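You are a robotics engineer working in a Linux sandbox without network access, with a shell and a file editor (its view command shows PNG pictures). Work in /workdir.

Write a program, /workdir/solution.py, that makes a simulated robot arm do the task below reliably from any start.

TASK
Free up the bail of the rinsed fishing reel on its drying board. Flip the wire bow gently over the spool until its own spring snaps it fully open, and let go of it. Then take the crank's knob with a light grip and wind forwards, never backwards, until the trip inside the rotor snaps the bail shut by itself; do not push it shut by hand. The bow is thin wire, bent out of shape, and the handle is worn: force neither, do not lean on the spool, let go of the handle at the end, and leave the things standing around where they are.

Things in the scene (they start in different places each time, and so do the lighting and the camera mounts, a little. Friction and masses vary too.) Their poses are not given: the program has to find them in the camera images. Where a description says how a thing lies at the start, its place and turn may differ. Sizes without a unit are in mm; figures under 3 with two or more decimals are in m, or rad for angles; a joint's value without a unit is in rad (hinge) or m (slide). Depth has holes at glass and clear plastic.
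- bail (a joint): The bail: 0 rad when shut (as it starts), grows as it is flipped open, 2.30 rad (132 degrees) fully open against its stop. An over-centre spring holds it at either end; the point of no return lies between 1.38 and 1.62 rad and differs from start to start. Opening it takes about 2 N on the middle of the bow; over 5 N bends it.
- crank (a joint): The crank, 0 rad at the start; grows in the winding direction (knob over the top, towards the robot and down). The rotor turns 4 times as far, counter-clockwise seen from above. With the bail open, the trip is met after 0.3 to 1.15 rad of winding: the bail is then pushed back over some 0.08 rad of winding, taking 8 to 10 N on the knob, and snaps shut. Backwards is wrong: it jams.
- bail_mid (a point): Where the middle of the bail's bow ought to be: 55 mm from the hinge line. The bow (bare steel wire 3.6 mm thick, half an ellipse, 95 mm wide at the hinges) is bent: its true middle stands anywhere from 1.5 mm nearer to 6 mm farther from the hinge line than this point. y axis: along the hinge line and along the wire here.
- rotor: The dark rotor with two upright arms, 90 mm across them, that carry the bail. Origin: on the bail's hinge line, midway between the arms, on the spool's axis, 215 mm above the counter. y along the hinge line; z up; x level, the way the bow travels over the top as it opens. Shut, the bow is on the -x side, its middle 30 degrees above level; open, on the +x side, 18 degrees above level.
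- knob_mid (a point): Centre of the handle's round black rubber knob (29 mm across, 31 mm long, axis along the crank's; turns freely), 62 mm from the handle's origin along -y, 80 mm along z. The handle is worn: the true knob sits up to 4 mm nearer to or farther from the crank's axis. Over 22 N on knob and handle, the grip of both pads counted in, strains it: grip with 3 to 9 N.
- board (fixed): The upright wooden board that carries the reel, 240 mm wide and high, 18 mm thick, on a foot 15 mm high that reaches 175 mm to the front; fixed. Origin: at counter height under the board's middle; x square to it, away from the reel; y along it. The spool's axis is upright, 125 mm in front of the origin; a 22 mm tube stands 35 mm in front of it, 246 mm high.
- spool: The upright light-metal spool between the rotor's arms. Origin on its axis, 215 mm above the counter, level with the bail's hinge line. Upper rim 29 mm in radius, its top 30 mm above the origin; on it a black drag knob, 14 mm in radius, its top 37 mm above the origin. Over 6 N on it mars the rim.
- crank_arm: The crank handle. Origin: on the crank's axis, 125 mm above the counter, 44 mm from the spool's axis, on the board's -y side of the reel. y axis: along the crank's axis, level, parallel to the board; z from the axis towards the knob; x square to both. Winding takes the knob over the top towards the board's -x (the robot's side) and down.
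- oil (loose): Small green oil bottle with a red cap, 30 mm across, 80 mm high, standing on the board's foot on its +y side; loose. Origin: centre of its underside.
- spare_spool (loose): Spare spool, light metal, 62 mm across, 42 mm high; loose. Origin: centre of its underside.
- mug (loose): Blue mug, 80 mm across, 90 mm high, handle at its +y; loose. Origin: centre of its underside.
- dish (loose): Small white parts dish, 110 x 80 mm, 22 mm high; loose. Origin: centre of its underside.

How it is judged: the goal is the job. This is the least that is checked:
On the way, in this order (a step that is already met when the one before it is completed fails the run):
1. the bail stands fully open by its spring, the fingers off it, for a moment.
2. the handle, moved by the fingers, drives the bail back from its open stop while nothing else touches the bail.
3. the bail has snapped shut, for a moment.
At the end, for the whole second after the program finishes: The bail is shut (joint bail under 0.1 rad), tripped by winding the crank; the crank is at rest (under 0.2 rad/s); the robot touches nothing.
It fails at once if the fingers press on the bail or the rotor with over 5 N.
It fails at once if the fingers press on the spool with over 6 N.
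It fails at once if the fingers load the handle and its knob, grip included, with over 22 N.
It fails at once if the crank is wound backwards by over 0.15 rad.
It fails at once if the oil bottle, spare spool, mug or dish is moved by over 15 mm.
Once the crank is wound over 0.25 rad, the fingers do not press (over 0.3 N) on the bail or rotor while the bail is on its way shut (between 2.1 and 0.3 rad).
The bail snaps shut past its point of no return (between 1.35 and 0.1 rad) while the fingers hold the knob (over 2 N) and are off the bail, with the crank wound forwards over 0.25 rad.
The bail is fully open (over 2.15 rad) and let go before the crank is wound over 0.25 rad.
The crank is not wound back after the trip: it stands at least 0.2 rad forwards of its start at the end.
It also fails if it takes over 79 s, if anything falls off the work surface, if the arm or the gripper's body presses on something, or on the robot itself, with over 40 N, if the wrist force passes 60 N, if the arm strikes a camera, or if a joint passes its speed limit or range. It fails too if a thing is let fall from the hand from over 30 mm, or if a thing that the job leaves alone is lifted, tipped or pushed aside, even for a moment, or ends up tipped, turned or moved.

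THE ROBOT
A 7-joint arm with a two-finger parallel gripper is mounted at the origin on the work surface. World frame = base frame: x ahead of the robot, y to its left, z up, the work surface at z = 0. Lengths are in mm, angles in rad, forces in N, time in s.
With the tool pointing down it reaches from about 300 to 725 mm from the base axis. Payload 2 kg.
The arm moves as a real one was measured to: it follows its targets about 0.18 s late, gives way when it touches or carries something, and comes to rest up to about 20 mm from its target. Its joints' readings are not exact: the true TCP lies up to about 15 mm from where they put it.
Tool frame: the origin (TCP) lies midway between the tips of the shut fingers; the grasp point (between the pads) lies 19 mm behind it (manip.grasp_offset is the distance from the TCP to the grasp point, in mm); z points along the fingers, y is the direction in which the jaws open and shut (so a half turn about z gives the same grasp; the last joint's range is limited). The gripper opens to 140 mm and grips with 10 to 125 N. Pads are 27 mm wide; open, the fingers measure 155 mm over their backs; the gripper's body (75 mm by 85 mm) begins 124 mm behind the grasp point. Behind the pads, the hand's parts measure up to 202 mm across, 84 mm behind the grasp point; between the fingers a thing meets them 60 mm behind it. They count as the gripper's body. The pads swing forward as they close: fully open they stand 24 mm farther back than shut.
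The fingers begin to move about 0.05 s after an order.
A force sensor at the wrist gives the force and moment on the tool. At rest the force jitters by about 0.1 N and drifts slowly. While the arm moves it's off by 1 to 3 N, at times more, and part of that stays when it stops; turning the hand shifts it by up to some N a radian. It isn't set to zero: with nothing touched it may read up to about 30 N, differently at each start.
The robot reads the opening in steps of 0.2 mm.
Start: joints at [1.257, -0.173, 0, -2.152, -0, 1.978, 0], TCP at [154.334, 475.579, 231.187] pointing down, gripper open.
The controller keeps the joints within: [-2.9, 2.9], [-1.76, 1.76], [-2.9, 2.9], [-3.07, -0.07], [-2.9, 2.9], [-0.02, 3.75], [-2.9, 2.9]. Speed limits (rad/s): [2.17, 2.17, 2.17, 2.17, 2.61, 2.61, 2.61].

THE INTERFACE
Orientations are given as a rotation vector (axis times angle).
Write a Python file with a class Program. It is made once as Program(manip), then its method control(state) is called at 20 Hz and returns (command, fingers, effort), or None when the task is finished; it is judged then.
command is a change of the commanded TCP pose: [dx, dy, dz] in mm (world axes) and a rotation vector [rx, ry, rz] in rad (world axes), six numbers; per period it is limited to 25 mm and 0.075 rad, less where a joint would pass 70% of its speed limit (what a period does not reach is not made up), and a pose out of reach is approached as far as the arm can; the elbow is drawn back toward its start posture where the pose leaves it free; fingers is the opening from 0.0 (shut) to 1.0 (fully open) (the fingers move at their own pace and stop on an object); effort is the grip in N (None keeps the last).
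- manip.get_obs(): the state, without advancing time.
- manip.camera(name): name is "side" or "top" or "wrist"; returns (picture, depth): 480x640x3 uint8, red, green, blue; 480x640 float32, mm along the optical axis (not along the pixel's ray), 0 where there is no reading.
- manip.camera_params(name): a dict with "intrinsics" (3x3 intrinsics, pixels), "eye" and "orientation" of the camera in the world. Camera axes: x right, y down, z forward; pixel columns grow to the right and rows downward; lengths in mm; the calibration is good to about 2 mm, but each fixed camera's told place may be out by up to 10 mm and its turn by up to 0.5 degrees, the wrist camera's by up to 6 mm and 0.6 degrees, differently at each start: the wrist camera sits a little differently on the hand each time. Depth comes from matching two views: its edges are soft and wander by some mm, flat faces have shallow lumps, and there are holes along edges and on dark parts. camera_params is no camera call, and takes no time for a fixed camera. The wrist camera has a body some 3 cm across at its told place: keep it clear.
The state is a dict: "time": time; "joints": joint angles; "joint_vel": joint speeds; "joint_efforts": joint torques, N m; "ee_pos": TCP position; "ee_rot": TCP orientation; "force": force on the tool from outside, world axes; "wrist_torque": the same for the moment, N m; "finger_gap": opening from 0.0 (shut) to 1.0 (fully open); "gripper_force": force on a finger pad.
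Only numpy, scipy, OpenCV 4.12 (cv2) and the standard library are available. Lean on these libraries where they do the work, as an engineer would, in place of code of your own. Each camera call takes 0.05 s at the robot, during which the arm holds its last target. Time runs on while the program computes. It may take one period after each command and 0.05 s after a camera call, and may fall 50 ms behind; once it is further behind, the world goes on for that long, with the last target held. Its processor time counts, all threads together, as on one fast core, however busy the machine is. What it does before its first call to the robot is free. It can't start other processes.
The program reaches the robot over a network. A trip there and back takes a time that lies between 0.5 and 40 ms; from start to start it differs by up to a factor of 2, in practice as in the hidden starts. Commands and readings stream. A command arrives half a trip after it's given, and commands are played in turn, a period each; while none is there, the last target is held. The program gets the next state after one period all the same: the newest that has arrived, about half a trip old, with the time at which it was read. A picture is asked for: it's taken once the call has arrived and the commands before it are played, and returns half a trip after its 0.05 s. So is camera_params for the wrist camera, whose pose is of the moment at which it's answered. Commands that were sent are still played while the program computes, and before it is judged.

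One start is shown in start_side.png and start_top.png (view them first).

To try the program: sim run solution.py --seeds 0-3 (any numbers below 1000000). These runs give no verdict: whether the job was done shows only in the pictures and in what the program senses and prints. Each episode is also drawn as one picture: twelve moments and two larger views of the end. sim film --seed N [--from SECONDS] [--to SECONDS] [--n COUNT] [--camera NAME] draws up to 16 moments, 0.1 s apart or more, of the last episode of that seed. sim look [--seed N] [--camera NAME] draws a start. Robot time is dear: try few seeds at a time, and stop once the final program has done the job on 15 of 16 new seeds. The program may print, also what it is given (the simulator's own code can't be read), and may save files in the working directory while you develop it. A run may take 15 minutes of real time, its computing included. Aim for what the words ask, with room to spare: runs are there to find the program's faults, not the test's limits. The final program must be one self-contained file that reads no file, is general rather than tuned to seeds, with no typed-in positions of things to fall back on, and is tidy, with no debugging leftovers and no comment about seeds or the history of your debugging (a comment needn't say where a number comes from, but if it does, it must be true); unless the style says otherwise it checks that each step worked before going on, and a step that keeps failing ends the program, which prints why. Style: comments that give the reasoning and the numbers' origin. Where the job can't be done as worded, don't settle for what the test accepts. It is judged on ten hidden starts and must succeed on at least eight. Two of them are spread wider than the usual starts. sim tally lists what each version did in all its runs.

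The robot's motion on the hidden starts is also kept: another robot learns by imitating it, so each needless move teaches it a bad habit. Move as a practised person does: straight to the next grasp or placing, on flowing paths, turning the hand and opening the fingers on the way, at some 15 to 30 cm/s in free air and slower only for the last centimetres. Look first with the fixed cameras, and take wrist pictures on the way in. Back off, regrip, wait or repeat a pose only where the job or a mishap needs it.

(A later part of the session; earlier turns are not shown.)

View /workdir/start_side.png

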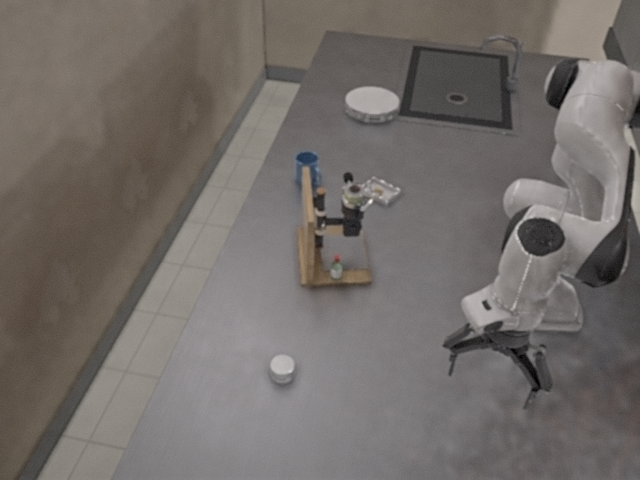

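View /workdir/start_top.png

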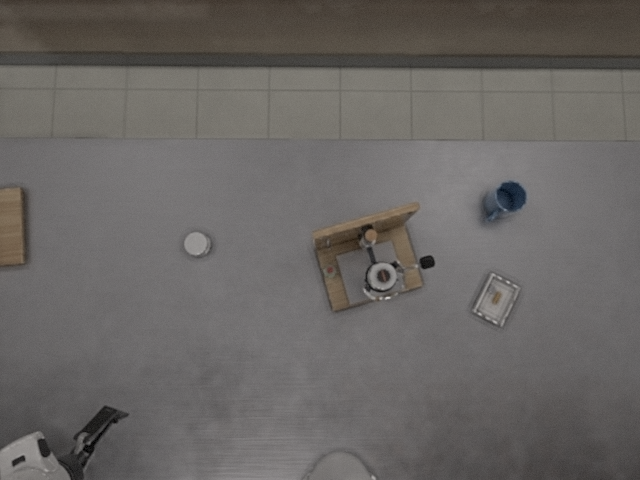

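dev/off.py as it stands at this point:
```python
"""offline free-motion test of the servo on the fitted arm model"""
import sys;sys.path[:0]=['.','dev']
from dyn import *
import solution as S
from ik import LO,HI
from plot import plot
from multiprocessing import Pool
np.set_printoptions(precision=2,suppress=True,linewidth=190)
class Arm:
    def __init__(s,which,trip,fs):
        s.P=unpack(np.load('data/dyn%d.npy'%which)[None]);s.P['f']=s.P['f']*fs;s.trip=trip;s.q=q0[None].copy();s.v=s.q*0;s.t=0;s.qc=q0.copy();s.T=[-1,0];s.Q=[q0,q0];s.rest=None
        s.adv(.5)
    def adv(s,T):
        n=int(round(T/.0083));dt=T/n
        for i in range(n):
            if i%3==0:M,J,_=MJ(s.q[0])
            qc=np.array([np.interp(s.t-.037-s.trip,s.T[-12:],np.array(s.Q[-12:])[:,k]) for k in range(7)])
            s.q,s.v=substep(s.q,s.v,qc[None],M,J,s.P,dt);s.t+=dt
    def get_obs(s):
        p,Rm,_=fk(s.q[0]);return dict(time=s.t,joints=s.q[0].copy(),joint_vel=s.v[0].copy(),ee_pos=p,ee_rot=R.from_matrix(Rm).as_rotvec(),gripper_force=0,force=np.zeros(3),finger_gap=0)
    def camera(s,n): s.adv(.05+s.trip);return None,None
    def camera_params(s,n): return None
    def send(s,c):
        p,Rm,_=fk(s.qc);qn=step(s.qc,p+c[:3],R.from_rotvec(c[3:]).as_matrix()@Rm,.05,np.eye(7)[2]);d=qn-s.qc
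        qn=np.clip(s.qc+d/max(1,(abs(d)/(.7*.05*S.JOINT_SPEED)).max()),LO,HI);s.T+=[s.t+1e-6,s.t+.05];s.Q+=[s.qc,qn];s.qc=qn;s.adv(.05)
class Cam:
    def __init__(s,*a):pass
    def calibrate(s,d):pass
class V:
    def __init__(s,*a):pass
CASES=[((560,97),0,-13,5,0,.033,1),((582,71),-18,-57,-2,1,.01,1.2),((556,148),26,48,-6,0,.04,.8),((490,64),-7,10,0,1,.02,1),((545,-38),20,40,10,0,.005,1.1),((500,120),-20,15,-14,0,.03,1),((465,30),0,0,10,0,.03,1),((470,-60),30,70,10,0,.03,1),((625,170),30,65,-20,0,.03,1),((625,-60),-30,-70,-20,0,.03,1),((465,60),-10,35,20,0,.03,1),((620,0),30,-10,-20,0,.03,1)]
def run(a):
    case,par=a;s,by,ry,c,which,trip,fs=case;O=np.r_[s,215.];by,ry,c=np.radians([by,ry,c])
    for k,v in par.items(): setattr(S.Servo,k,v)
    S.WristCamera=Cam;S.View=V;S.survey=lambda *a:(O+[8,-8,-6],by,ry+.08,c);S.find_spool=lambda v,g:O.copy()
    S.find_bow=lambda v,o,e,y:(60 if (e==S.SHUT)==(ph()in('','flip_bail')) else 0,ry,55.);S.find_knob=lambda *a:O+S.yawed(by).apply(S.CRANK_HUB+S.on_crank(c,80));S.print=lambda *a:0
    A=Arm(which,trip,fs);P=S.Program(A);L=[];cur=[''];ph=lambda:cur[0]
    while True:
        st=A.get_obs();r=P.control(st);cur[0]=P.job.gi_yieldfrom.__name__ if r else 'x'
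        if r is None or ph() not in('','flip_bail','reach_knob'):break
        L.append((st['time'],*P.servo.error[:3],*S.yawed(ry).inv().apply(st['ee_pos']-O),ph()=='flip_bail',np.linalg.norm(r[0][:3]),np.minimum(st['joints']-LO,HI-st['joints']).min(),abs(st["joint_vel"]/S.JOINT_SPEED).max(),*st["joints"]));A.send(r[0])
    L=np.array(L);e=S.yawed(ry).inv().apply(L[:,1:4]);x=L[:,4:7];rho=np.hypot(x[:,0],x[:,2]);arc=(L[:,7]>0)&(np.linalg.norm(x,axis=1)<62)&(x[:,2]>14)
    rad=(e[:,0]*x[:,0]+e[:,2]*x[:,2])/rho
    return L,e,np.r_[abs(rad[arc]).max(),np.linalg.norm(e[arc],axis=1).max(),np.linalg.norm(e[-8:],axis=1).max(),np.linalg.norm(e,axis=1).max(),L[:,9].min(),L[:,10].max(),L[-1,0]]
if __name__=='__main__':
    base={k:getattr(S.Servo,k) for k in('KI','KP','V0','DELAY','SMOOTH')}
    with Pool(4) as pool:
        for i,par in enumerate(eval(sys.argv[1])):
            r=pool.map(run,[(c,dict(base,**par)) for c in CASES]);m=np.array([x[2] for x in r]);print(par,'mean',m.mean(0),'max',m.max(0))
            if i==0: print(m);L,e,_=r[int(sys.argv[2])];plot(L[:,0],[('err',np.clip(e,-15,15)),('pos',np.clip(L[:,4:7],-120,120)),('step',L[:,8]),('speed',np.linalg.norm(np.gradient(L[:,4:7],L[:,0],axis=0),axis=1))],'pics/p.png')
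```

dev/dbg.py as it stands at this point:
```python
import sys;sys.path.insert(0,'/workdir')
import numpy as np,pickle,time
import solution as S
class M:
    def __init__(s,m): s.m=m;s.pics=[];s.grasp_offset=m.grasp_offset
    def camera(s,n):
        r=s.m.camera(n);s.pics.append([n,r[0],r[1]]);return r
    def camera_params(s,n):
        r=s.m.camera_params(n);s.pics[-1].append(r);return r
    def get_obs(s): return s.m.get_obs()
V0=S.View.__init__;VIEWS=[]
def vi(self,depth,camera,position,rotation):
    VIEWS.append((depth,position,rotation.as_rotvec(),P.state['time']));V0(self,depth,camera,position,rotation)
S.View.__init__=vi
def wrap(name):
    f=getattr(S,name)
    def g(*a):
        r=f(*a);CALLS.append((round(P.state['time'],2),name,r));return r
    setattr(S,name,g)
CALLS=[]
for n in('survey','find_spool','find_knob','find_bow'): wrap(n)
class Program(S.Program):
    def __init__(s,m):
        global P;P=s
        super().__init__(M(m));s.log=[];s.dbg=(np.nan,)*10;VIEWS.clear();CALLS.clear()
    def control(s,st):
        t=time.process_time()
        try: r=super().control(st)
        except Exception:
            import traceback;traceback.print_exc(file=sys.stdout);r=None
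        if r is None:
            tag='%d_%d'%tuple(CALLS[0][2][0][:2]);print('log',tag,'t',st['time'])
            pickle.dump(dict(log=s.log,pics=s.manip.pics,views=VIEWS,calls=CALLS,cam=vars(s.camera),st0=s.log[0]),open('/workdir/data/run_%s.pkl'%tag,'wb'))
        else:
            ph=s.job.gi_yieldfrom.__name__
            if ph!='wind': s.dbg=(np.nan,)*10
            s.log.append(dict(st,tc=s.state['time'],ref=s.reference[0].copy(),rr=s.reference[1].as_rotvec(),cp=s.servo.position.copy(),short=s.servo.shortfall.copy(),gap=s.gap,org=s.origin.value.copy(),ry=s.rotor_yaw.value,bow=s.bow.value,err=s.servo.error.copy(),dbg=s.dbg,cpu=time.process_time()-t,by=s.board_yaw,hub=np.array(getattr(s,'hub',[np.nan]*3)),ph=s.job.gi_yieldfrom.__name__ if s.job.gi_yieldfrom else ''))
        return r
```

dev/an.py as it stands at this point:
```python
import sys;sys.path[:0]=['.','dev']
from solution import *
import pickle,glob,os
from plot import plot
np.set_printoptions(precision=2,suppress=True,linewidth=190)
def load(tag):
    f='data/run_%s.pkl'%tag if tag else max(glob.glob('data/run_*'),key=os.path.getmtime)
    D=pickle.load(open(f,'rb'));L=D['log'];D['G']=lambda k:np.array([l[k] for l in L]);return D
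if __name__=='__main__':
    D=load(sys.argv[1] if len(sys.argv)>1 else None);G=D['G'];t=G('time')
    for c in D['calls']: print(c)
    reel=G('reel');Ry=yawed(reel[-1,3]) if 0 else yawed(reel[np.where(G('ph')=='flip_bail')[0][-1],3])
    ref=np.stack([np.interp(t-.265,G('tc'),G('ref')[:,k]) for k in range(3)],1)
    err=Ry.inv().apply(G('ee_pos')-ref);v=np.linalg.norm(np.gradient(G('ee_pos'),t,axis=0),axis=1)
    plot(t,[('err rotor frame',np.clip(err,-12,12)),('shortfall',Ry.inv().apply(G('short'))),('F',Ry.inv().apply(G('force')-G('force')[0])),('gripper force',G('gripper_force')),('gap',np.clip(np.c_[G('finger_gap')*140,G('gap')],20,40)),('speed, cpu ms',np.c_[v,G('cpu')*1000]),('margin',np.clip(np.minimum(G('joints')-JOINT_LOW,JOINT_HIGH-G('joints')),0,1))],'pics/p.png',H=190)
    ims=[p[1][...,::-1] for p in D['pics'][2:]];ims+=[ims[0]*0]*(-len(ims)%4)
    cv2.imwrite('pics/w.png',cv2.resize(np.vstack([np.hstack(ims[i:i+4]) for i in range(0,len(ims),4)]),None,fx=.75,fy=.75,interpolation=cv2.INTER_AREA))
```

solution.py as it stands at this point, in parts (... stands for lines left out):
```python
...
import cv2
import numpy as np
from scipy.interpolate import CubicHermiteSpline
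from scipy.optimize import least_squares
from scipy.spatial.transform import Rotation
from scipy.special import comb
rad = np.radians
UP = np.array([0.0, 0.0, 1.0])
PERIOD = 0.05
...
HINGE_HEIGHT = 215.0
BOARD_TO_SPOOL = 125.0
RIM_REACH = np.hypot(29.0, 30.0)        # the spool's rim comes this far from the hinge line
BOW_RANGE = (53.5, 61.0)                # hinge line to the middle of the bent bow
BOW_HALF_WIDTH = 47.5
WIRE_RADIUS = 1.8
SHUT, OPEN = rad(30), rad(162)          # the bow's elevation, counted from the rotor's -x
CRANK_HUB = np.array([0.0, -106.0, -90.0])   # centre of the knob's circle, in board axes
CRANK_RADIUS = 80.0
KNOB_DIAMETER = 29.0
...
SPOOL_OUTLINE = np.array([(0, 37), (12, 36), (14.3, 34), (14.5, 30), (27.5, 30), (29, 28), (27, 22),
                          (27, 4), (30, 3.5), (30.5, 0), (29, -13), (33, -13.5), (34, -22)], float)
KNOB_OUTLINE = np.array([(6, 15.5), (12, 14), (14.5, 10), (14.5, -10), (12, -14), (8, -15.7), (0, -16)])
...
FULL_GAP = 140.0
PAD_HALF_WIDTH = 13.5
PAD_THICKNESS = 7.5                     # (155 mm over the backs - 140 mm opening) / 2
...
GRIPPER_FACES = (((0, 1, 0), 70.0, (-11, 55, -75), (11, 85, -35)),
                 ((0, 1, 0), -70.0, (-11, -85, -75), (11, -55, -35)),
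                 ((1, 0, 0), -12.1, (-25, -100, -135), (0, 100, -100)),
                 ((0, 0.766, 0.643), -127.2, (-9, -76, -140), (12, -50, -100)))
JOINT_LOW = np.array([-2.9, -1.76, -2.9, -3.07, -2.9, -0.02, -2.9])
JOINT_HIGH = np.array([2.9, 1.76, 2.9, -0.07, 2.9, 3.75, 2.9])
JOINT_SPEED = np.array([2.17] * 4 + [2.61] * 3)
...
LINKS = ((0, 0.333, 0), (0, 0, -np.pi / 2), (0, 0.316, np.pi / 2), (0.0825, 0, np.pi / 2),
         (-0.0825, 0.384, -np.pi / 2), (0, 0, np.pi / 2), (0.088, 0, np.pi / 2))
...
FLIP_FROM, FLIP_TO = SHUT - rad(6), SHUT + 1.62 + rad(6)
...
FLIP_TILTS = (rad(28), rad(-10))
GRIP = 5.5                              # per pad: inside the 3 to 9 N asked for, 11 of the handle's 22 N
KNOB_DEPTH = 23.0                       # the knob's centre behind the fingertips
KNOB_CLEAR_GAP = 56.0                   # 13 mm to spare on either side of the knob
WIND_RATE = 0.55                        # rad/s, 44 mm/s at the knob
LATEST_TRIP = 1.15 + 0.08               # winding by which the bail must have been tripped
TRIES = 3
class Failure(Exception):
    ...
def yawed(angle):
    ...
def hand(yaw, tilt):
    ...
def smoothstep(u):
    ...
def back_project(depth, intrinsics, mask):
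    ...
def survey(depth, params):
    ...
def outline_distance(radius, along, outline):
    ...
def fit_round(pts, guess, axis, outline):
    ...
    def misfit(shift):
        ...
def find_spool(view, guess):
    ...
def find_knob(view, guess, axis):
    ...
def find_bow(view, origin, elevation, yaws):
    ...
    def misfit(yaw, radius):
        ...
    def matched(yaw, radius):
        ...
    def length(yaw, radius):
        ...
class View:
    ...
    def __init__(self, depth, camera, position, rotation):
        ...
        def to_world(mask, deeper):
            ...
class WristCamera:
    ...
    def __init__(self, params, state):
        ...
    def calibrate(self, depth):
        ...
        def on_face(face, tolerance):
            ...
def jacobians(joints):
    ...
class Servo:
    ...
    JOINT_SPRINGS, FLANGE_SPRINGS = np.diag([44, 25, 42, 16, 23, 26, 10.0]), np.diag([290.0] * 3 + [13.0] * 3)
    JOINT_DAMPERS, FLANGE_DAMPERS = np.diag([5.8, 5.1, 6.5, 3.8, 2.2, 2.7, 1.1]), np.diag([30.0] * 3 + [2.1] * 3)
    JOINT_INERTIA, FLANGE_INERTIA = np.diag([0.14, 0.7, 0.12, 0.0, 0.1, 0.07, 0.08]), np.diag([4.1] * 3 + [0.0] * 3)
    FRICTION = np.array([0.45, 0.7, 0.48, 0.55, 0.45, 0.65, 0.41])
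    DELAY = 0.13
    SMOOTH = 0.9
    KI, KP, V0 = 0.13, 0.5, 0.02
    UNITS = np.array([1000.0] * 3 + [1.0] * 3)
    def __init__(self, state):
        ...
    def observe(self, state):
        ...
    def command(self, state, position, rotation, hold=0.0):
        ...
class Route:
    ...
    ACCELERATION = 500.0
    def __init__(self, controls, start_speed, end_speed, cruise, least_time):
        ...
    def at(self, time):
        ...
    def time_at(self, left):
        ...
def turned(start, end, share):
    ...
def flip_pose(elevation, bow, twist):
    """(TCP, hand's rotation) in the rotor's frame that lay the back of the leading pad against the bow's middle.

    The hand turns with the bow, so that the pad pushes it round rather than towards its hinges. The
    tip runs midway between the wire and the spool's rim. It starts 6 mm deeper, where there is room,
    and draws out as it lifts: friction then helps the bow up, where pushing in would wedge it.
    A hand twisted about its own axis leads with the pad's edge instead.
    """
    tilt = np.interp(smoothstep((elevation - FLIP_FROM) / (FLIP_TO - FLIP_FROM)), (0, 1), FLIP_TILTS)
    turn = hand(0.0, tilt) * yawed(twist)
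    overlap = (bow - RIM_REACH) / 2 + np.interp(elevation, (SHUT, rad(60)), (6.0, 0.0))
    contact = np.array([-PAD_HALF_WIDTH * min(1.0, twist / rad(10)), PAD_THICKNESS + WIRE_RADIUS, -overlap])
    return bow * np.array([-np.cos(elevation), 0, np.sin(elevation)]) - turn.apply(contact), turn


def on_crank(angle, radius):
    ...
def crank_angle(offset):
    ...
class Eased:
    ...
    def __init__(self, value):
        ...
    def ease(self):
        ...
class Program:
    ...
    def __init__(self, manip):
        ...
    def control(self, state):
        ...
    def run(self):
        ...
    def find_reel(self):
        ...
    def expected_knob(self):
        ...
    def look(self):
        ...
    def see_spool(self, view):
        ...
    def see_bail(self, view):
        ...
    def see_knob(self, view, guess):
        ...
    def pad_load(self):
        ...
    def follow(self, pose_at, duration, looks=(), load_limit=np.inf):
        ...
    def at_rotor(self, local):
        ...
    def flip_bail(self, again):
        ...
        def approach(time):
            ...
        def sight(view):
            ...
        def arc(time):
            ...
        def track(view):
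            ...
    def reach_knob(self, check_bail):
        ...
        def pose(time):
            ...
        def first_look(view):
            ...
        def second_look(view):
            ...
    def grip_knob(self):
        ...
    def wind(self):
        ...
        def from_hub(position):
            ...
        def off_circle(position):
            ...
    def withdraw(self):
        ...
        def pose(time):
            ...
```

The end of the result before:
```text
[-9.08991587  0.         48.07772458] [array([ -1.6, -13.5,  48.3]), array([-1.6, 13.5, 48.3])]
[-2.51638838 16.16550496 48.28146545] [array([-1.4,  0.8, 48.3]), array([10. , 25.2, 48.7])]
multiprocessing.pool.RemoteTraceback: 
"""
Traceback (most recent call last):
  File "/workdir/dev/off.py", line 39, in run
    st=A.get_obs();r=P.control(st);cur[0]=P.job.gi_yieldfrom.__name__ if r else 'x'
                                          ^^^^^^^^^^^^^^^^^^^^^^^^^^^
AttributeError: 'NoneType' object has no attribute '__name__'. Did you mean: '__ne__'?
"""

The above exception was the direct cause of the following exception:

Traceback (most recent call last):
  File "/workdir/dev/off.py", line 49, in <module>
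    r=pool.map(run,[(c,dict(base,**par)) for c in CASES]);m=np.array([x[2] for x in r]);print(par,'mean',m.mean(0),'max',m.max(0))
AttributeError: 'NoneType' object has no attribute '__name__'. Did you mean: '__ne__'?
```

```bash
cd /workdir; sed -i 's/\[-PAD_HALF_WIDTH \* min/[PAD_HALF_WIDTH * min/' solution.py; sed -i "s/cur\[0\]=P.job.gi_yieldfrom.__name__ if r else 'x'/cur[0]=getattr(P.job.gi_yieldfrom,'__name__','') if r else 'x'/" dev/off.py; sed -i "s/ph=s.job.gi_yieldfrom.__name__$/ph=getattr(s.job.gi_yieldfrom,'__name__','')/" dev/dbg.py
export OMP_NUM_THREADS=1 OPENBLAS_NUM_THREADS=1; python3 dev/off.py "[{}]" 0
```

View /workdir/pics/p.png

```text
{} mean [1.45 2.43 3.1  9.17 0.41 0.39 8.78] max [ 2.57  3.28  5.36 12.49  0.92  0.61  9.22]
[[ 1.34  2.48  3.9   9.51  0.39  0.39  8.35]
 [ 1.27  2.85  2.35  7.76  0.9   0.26  8.69]
 [ 1.56  3.19  3.6  10.36  0.52  0.47  8.56]
 [ 1.14  1.7   2.61  9.44  0.17  0.35  8.38]
 [ 0.84  2.26  3.8   8.9   0.54  0.38  9.  ]
 [ 0.98  1.9   1.81  9.19  0.2   0.34  8.52]
 [ 1.22  1.92  2.63  9.24  0.11  0.38  8.47]
 [ 1.8   3.18  3.3   7.85  0.3   0.44  9.22]
 [ 2.57  3.28  5.36 12.49  0.19  0.61  8.77]
 [ 1.65  2.37  2.29  7.4   0.92  0.29  9.17]
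 [ 1.45  2.1   2.23  9.25  0.22  0.41  9.12]
 [ 1.51  1.9   3.33  8.6   0.47  0.4   9.07]]
```

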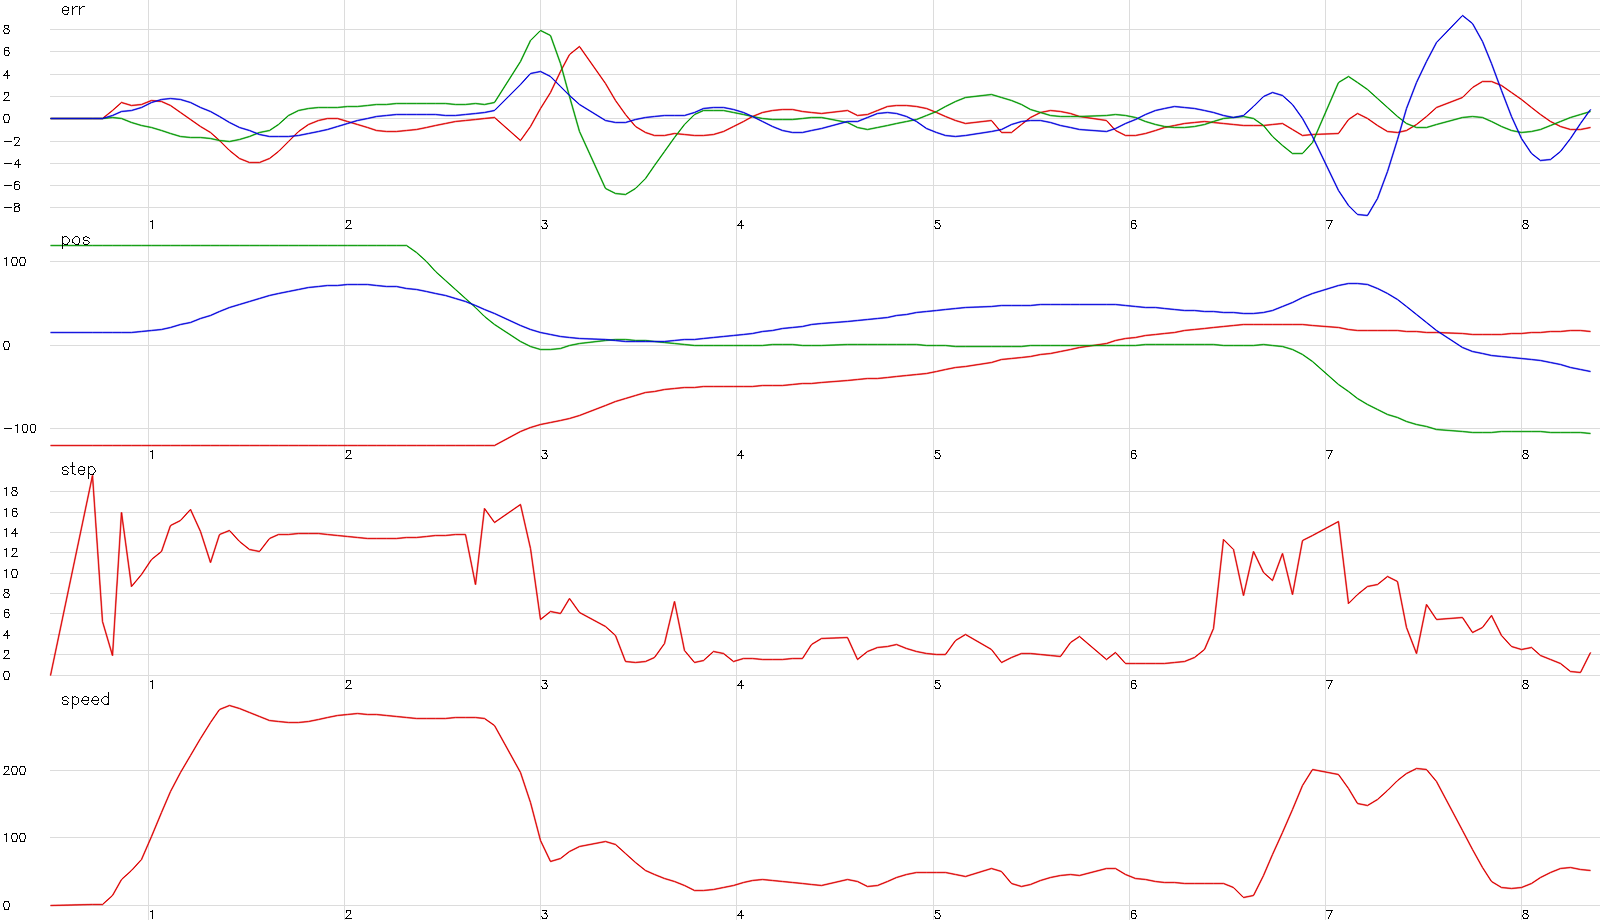

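```bash
cd /workdir; python3 - <<'E'
s=open('dev/an.py').read()
a=s.index("    reel=G('reel')");b=s.index("    ims=[")
s=s[:a]+'''    Ry=yawed(G('ry')[np.where(G('ph')=='flip_bail')[0][-1]])
    err=Ry.inv().apply(G('err')[:,:3]);v=np.linalg.norm(np.gradient(G('ee_pos'),t,axis=0),axis=1);d=G('dbg')
    plot(t,[('err rotor frame',np.clip(err,-12,12)),('F',Ry.inv().apply(G('force')-G('force')[0])),('pad load',2*G('gripper_force')),('gap',np.clip(np.c_[G('finger_gap')*140,G('gap')],26,33)),('angle aim tilt',d[:,[0,1,3]]),('drive',d[:,2]),('speed, cpu ms',np.c_[v,G('cpu')*1000]),('margin',np.clip(np.minimum(G('joints')-JOINT_LOW,JOINT_HIGH-G('joints')),0,1))],'pics/p.png',H=170)
    k=G('ph')=='wind';print(np.c_[t,d,np.hypot(d[:,7],d[:,9]),2*G('gripper_force'),G('gap')][k])
'''+s[b:]
open('dev/an.py','w').write(s)
E
sim run dev/dbg.py --seeds 2; python3 dev/an.py
```

View /workdir/pics/p.png

View /workdir/pics/w.png

```text
seed 2: ran (14.38 s)
  peaks (forces smoothed over 0.04 s; joint_speed as a share of its limit): {'wrist_N': 10.26, 'joint_speed': 0.56}
  printed:
    Done: the bail was flipped open and the crank tripped it shut.
    log 559_97 t 13.05
seed 2 drawn, picture: /workdir/pics/film_13_2.png
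1 run
(0.0, 'survey', (array([559.64,  97.43, 215.  ]), np.float64(0.004257021234999025), np.float64(-0.1171914291348641), np.float64(0.13616698136531738)))
(2.37, 'find_spool', array([557.88,  96.47, 224.24]))
(2.37, 'find_bow', (74, np.float64(-0.23950538040394104), 55.803116177460076))
(2.37, 'find_bow', (0, np.float64(0.4413139315033213), 55.0))
(2.8, 'find_spool', array([557.13,  95.93, 223.65]))
(2.8, 'find_bow', (70, np.float64(-0.21435760192702774), 56.09445244829933))
(2.8, 'find_bow', (0, np.float64(-0.7281975709623534), 55.0))
(4.08, 'find_spool', array([557.28,  94.68, 224.01]))
(4.77, 'find_spool', array([558.53,  91.22, 223.19]))
(5.35, 'find_spool', array([558.01,  89.71, 222.02]))
(6.53, 'find_spool', array([558.15,  88.1 , 220.55]))
(6.53, 'find_bow', (0, np.float64(-0.7728629625652133), 55.0))
(6.53, 'find_bow', (52, np.float64(-0.26003866835487005), 54.185417202453834))
(6.53, 'find_knob', array([550.55, -17.79, 214.07]))
(7.12, 'find_knob', array([549.97, -16.17, 215.47]))
(13.0, 'find_spool', array([557.8 ,  88.58, 221.41]))
(13.0, 'find_bow', (48, np.float64(3.7615165680027967), 55.805397407393436))
(13.0, 'find_bow', (0, np.float64(4.564727557920028), 55.0))
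[[  8.32  -0.02   0.     0.     0.06   0.     0.     0.    -8.16  -0.56  81.55  81.96   8.82  27.78]
 [  8.37  -0.02   0.01   0.13   0.06  -0.12  -0.14  -0.09  -8.16  -0.56  81.56  81.97   8.85  27.76]
 [  8.42  -0.02   0.02   0.07   0.07  -0.02   0.22  -0.51  -8.16  -0.49  81.57  81.98   9.14  27.74]
 [  8.47  -0.02   0.03   2.33   0.08  -2.35   0.2    0.03  -8.4   -0.5   81.6   82.03   9.4   27.72]
 [  8.52  -0.01   0.06   3.97   0.09  -4.16  -0.45   1.55  -9.14  -0.38  81.74  82.25   9.62  27.71]
 [  8.57  -0.     0.08   3.97   0.1   -4.13   0.46   1.11  -9.67  -0.04  81.81  82.38   9.96  27.7 ]
 [  8.62   0.01   0.11   4.04   0.11  -4.3    0.37   1.77 -10.54   0.01  81.77  82.45  10.13  27.7 ]
 [  8.67   0.03   0.14   4.64   0.12  -4.87  -0.23   1.2  -11.99  -0.04  81.51  82.39  10.33  27.7 ]
 [  8.72   0.05   0.17   3.72   0.14  -4.05  -0.11   1.6  -14.02  -0.07  81.12  82.32  10.37  27.69]
 [  8.77   0.08   0.19   3.35   0.15  -3.68  -0.06   1.31 -16.34   0.02  80.71  82.34  10.39  27.69]
 [  8.82   0.11   0.22   3.75   0.16  -4.06   0.26   0.89 -18.73   0.17  80.27  82.43  10.45  27.68]
 [  8.87   0.14   0.25   3.57   0.17  -3.84  -0.21   0.56 -21.13   0.3   79.75  82.5   10.54  27.68]
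 [  8.92   0.17   0.28   3.36   0.19  -3.85  -0.03   1.15 -23.47   0.39  79.12  82.53  10.64  27.67]
 [  8.97   0.2    0.3    3.23   0.2   -3.79  -0.11   1.19 -25.73   0.43  78.42  82.53  10.72  27.67]
 [  9.02   0.22   0.33   3.06   0.21  -3.45   0.02   0.57 -27.9    0.49  77.68  82.54  10.78  27.67]
 [  9.07   0.25   0.36   3.56   0.22  -4.07   0.09   0.62 -29.98   0.56  76.93  82.56  10.83  27.67]
 [  9.12   0.28   0.39   3.75   0.23  -4.15  -0.08   0.21 -32.01   0.66  76.15  82.6   10.87  27.66]
 [  9.17   0.3    0.41   3.54   0.25  -4.2    0.59   0.7  -33.99   0.76  75.32  82.64  10.91  27.66]
 [  9.22   0.33   0.44   3.55   0.26  -4.42  -0.03   0.99 -35.95   0.85  74.44  82.67  10.93  27.66]
 [  9.27   0.36   0.47   3.57   0.27  -4.35   0.07   0.65 -37.89   0.94  73.51  82.7   10.95  27.66]
 [  9.32   0.38   0.5    3.44   0.28  -4.05   0.12   0.22 -39.8    1.04  72.54  82.74  10.97  27.66]
 [  9.37   0.41   0.52   3.65   0.3   -4.24  -0.34   0.04 -41.69   1.14  71.51  82.77  10.98  27.66]
 [  9.42   0.43   0.55   3.41   0.31  -3.99  -0.02  -0.03 -43.56   1.25  70.43  82.81  11.    27.66]
 [  9.47   0.46   0.58   3.77   0.32  -4.54  -0.02   0.05 -45.4    1.35  69.3   82.85  11.01  27.66]
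 [  9.52   0.49   0.6    3.29   0.33  -4.07   0.54   0.09 -47.21   1.46  68.13  82.89  11.02  27.66]
 [  9.57   0.51   0.63   3.88   0.35  -4.67   0.25  -0.18 -48.99   1.57  66.91  82.92  11.03  27.66]
 [  9.62   0.54   0.66   3.39   0.36  -4.21   0.2   -0.11 -50.73   1.67  65.64  82.96  11.04  27.66]
 [  9.67   0.56   0.69   3.91   0.37  -4.62  -0.12  -0.52 -52.44   1.78  64.34  83.    11.05  27.66]
 [  9.72   0.59   0.71   4.17   0.38  -4.89   0.35  -0.71 -54.1    1.89  62.99  83.04  11.07  27.66]
 [  9.77   0.62   0.74   3.45   0.4   -4.41   0.29  -0.27 -55.73   2.    61.6   83.07  11.08  27.66]
 [  9.82   0.64   0.77   3.05   0.41  -4.19   0.4   -0.02 -57.31   2.1   60.18  83.1   11.09  27.66]
 [  9.87   0.67   0.8    3.38   0.42  -4.4   -0.07  -0.39 -58.84   2.2   58.72  83.13  11.1   27.67]
 [  9.92   0.68   0.82   5.05   0.43  -5.32   0.69  -1.88 -59.73   2.23  57.72  83.06  11.43  27.67]
 [  9.97   0.68   0.85   5.66   0.44  -5.75  -0.06  -2.31 -59.67   2.19  57.76  83.04  11.33  27.67]
 [ 10.02   0.68   0.88   6.15   0.46  -5.72  -0.26  -3.02 -59.78   2.39  57.73  83.1   11.42  27.67]
 [ 10.07   0.68   0.91   6.81   0.47  -6.52  -0.13  -3.16 -59.89   2.51  57.7   83.16  11.47  27.67]
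 [ 10.12   0.69   0.93   6.95   0.48  -7.     0.06  -2.92 -60.04   2.59  57.54  83.16  11.58  27.67]
 [ 10.17   0.69   0.96   7.7    0.49  -7.06  -0.19  -3.91 -60.15   2.6   57.34  83.1   11.68  27.67]
 [ 10.22   0.69   0.99   8.1    0.5   -6.92  -0.26  -4.61 -60.26   2.6   57.11  83.03  11.82  27.67]
 [ 10.27   0.7    1.02   8.51   0.51  -7.01  -0.04  -5.09 -60.37   2.61  56.9   82.95  11.96  27.67]
 [ 10.32   0.7    1.05   8.85   0.51  -7.03  -0.29  -5.53 -60.44   2.6   56.71  82.88  12.07  27.67]
 [ 10.37   0.7    1.07   9.41   0.52  -6.34  -0.03  -6.96 -60.48   2.56  56.46  82.74  12.21  27.67]
 [ 10.42   0.7    1.1    9.97   0.52  -5.48   0.15  -8.51 -60.42   2.36  56.11  82.46  12.36  27.67]
 [ 10.47   0.71   1.13  10.13   0.52  -5.43  -0.29  -8.76 -60.43   2.1   55.72  82.2   12.49  27.67]
 [ 10.52   0.71   1.16  10.63   0.52  -5.4   -0.37  -9.47 -60.43   2.04  55.38  81.96  12.66  27.67]
 [ 10.57   0.71   1.18  10.84   0.52  -5.29  -0.03  -9.84 -60.38   2.05  54.98  81.66  13.03  27.67]
 [ 10.62   0.72   1.21  11.23   0.52  -5.49  -0.08 -10.18 -60.31   2.04  54.42  81.23  13.66  27.67]
 [ 10.67   0.73   1.24  11.7    0.52  -5.25  -0.12 -10.98 -60.41   1.99  53.49  80.69  13.98  27.67]
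 [ 10.72   0.74   1.27  11.48   0.52  -4.58  -0.57 -11.18 -60.91   1.82  51.93  80.04  14.39  27.67]
 [ 10.77   0.77   1.29  11.29   0.52  -4.13  -0.24 -11.19 -61.58   1.74  49.97  79.31  14.52  27.67]
 [ 10.82   0.8    1.32   9.98   0.52  -1.05   0.92 -11.71 -62.72   1.8   47.33  78.57  13.71  27.67]
 [ 10.87   0.88   1.35   6.77   0.52   1.96   0.44  -9.29 -65.96   1.35  42.19  78.3   13.62  27.67]
 [ 10.92   0.99   1.3    5.64   0.52  -1.31  -2.79  -5.65 -70.92   1.56  34.93  79.05  13.1   27.67]
 [ 10.97   1.1    1.25   2.46   0.52  -5.37  -4.05  -0.65 -75.53   2.67  27.56  80.4   12.93  27.68]
 [ 11.02   1.17   1.2   -0.81   0.52  -6.41  -2.05   2.69 -78.01   3.54  22.37  81.15  12.9   27.7 ]
 [ 11.07   1.19   1.15  -1.11   0.52  -5.56  -0.69   2.65 -78.53   3.85  21.12  81.32  12.62  27.72]
 [ 11.12   1.18   1.1   -2.67   0.52  -7.52  -2.28   4.9  -78.54   3.8   22.24  81.63  12.42  27.73]
 [ 11.17   1.14   1.08  -1.87   0.52  -7.32  -1.7    4.28 -77.89   3.9   24.62  81.69  12.47  27.75]
 [ 11.22   1.1    1.08  -1.05   0.52  -7.76  -2.13   3.96 -76.52   3.6   28.01  81.49  12.43  27.76]
 [ 11.27   1.06   1.08   2.24   0.52  -8.57  -2.23   1.11 -75.23   3.4   30.99  81.36  12.58  27.78]]
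```

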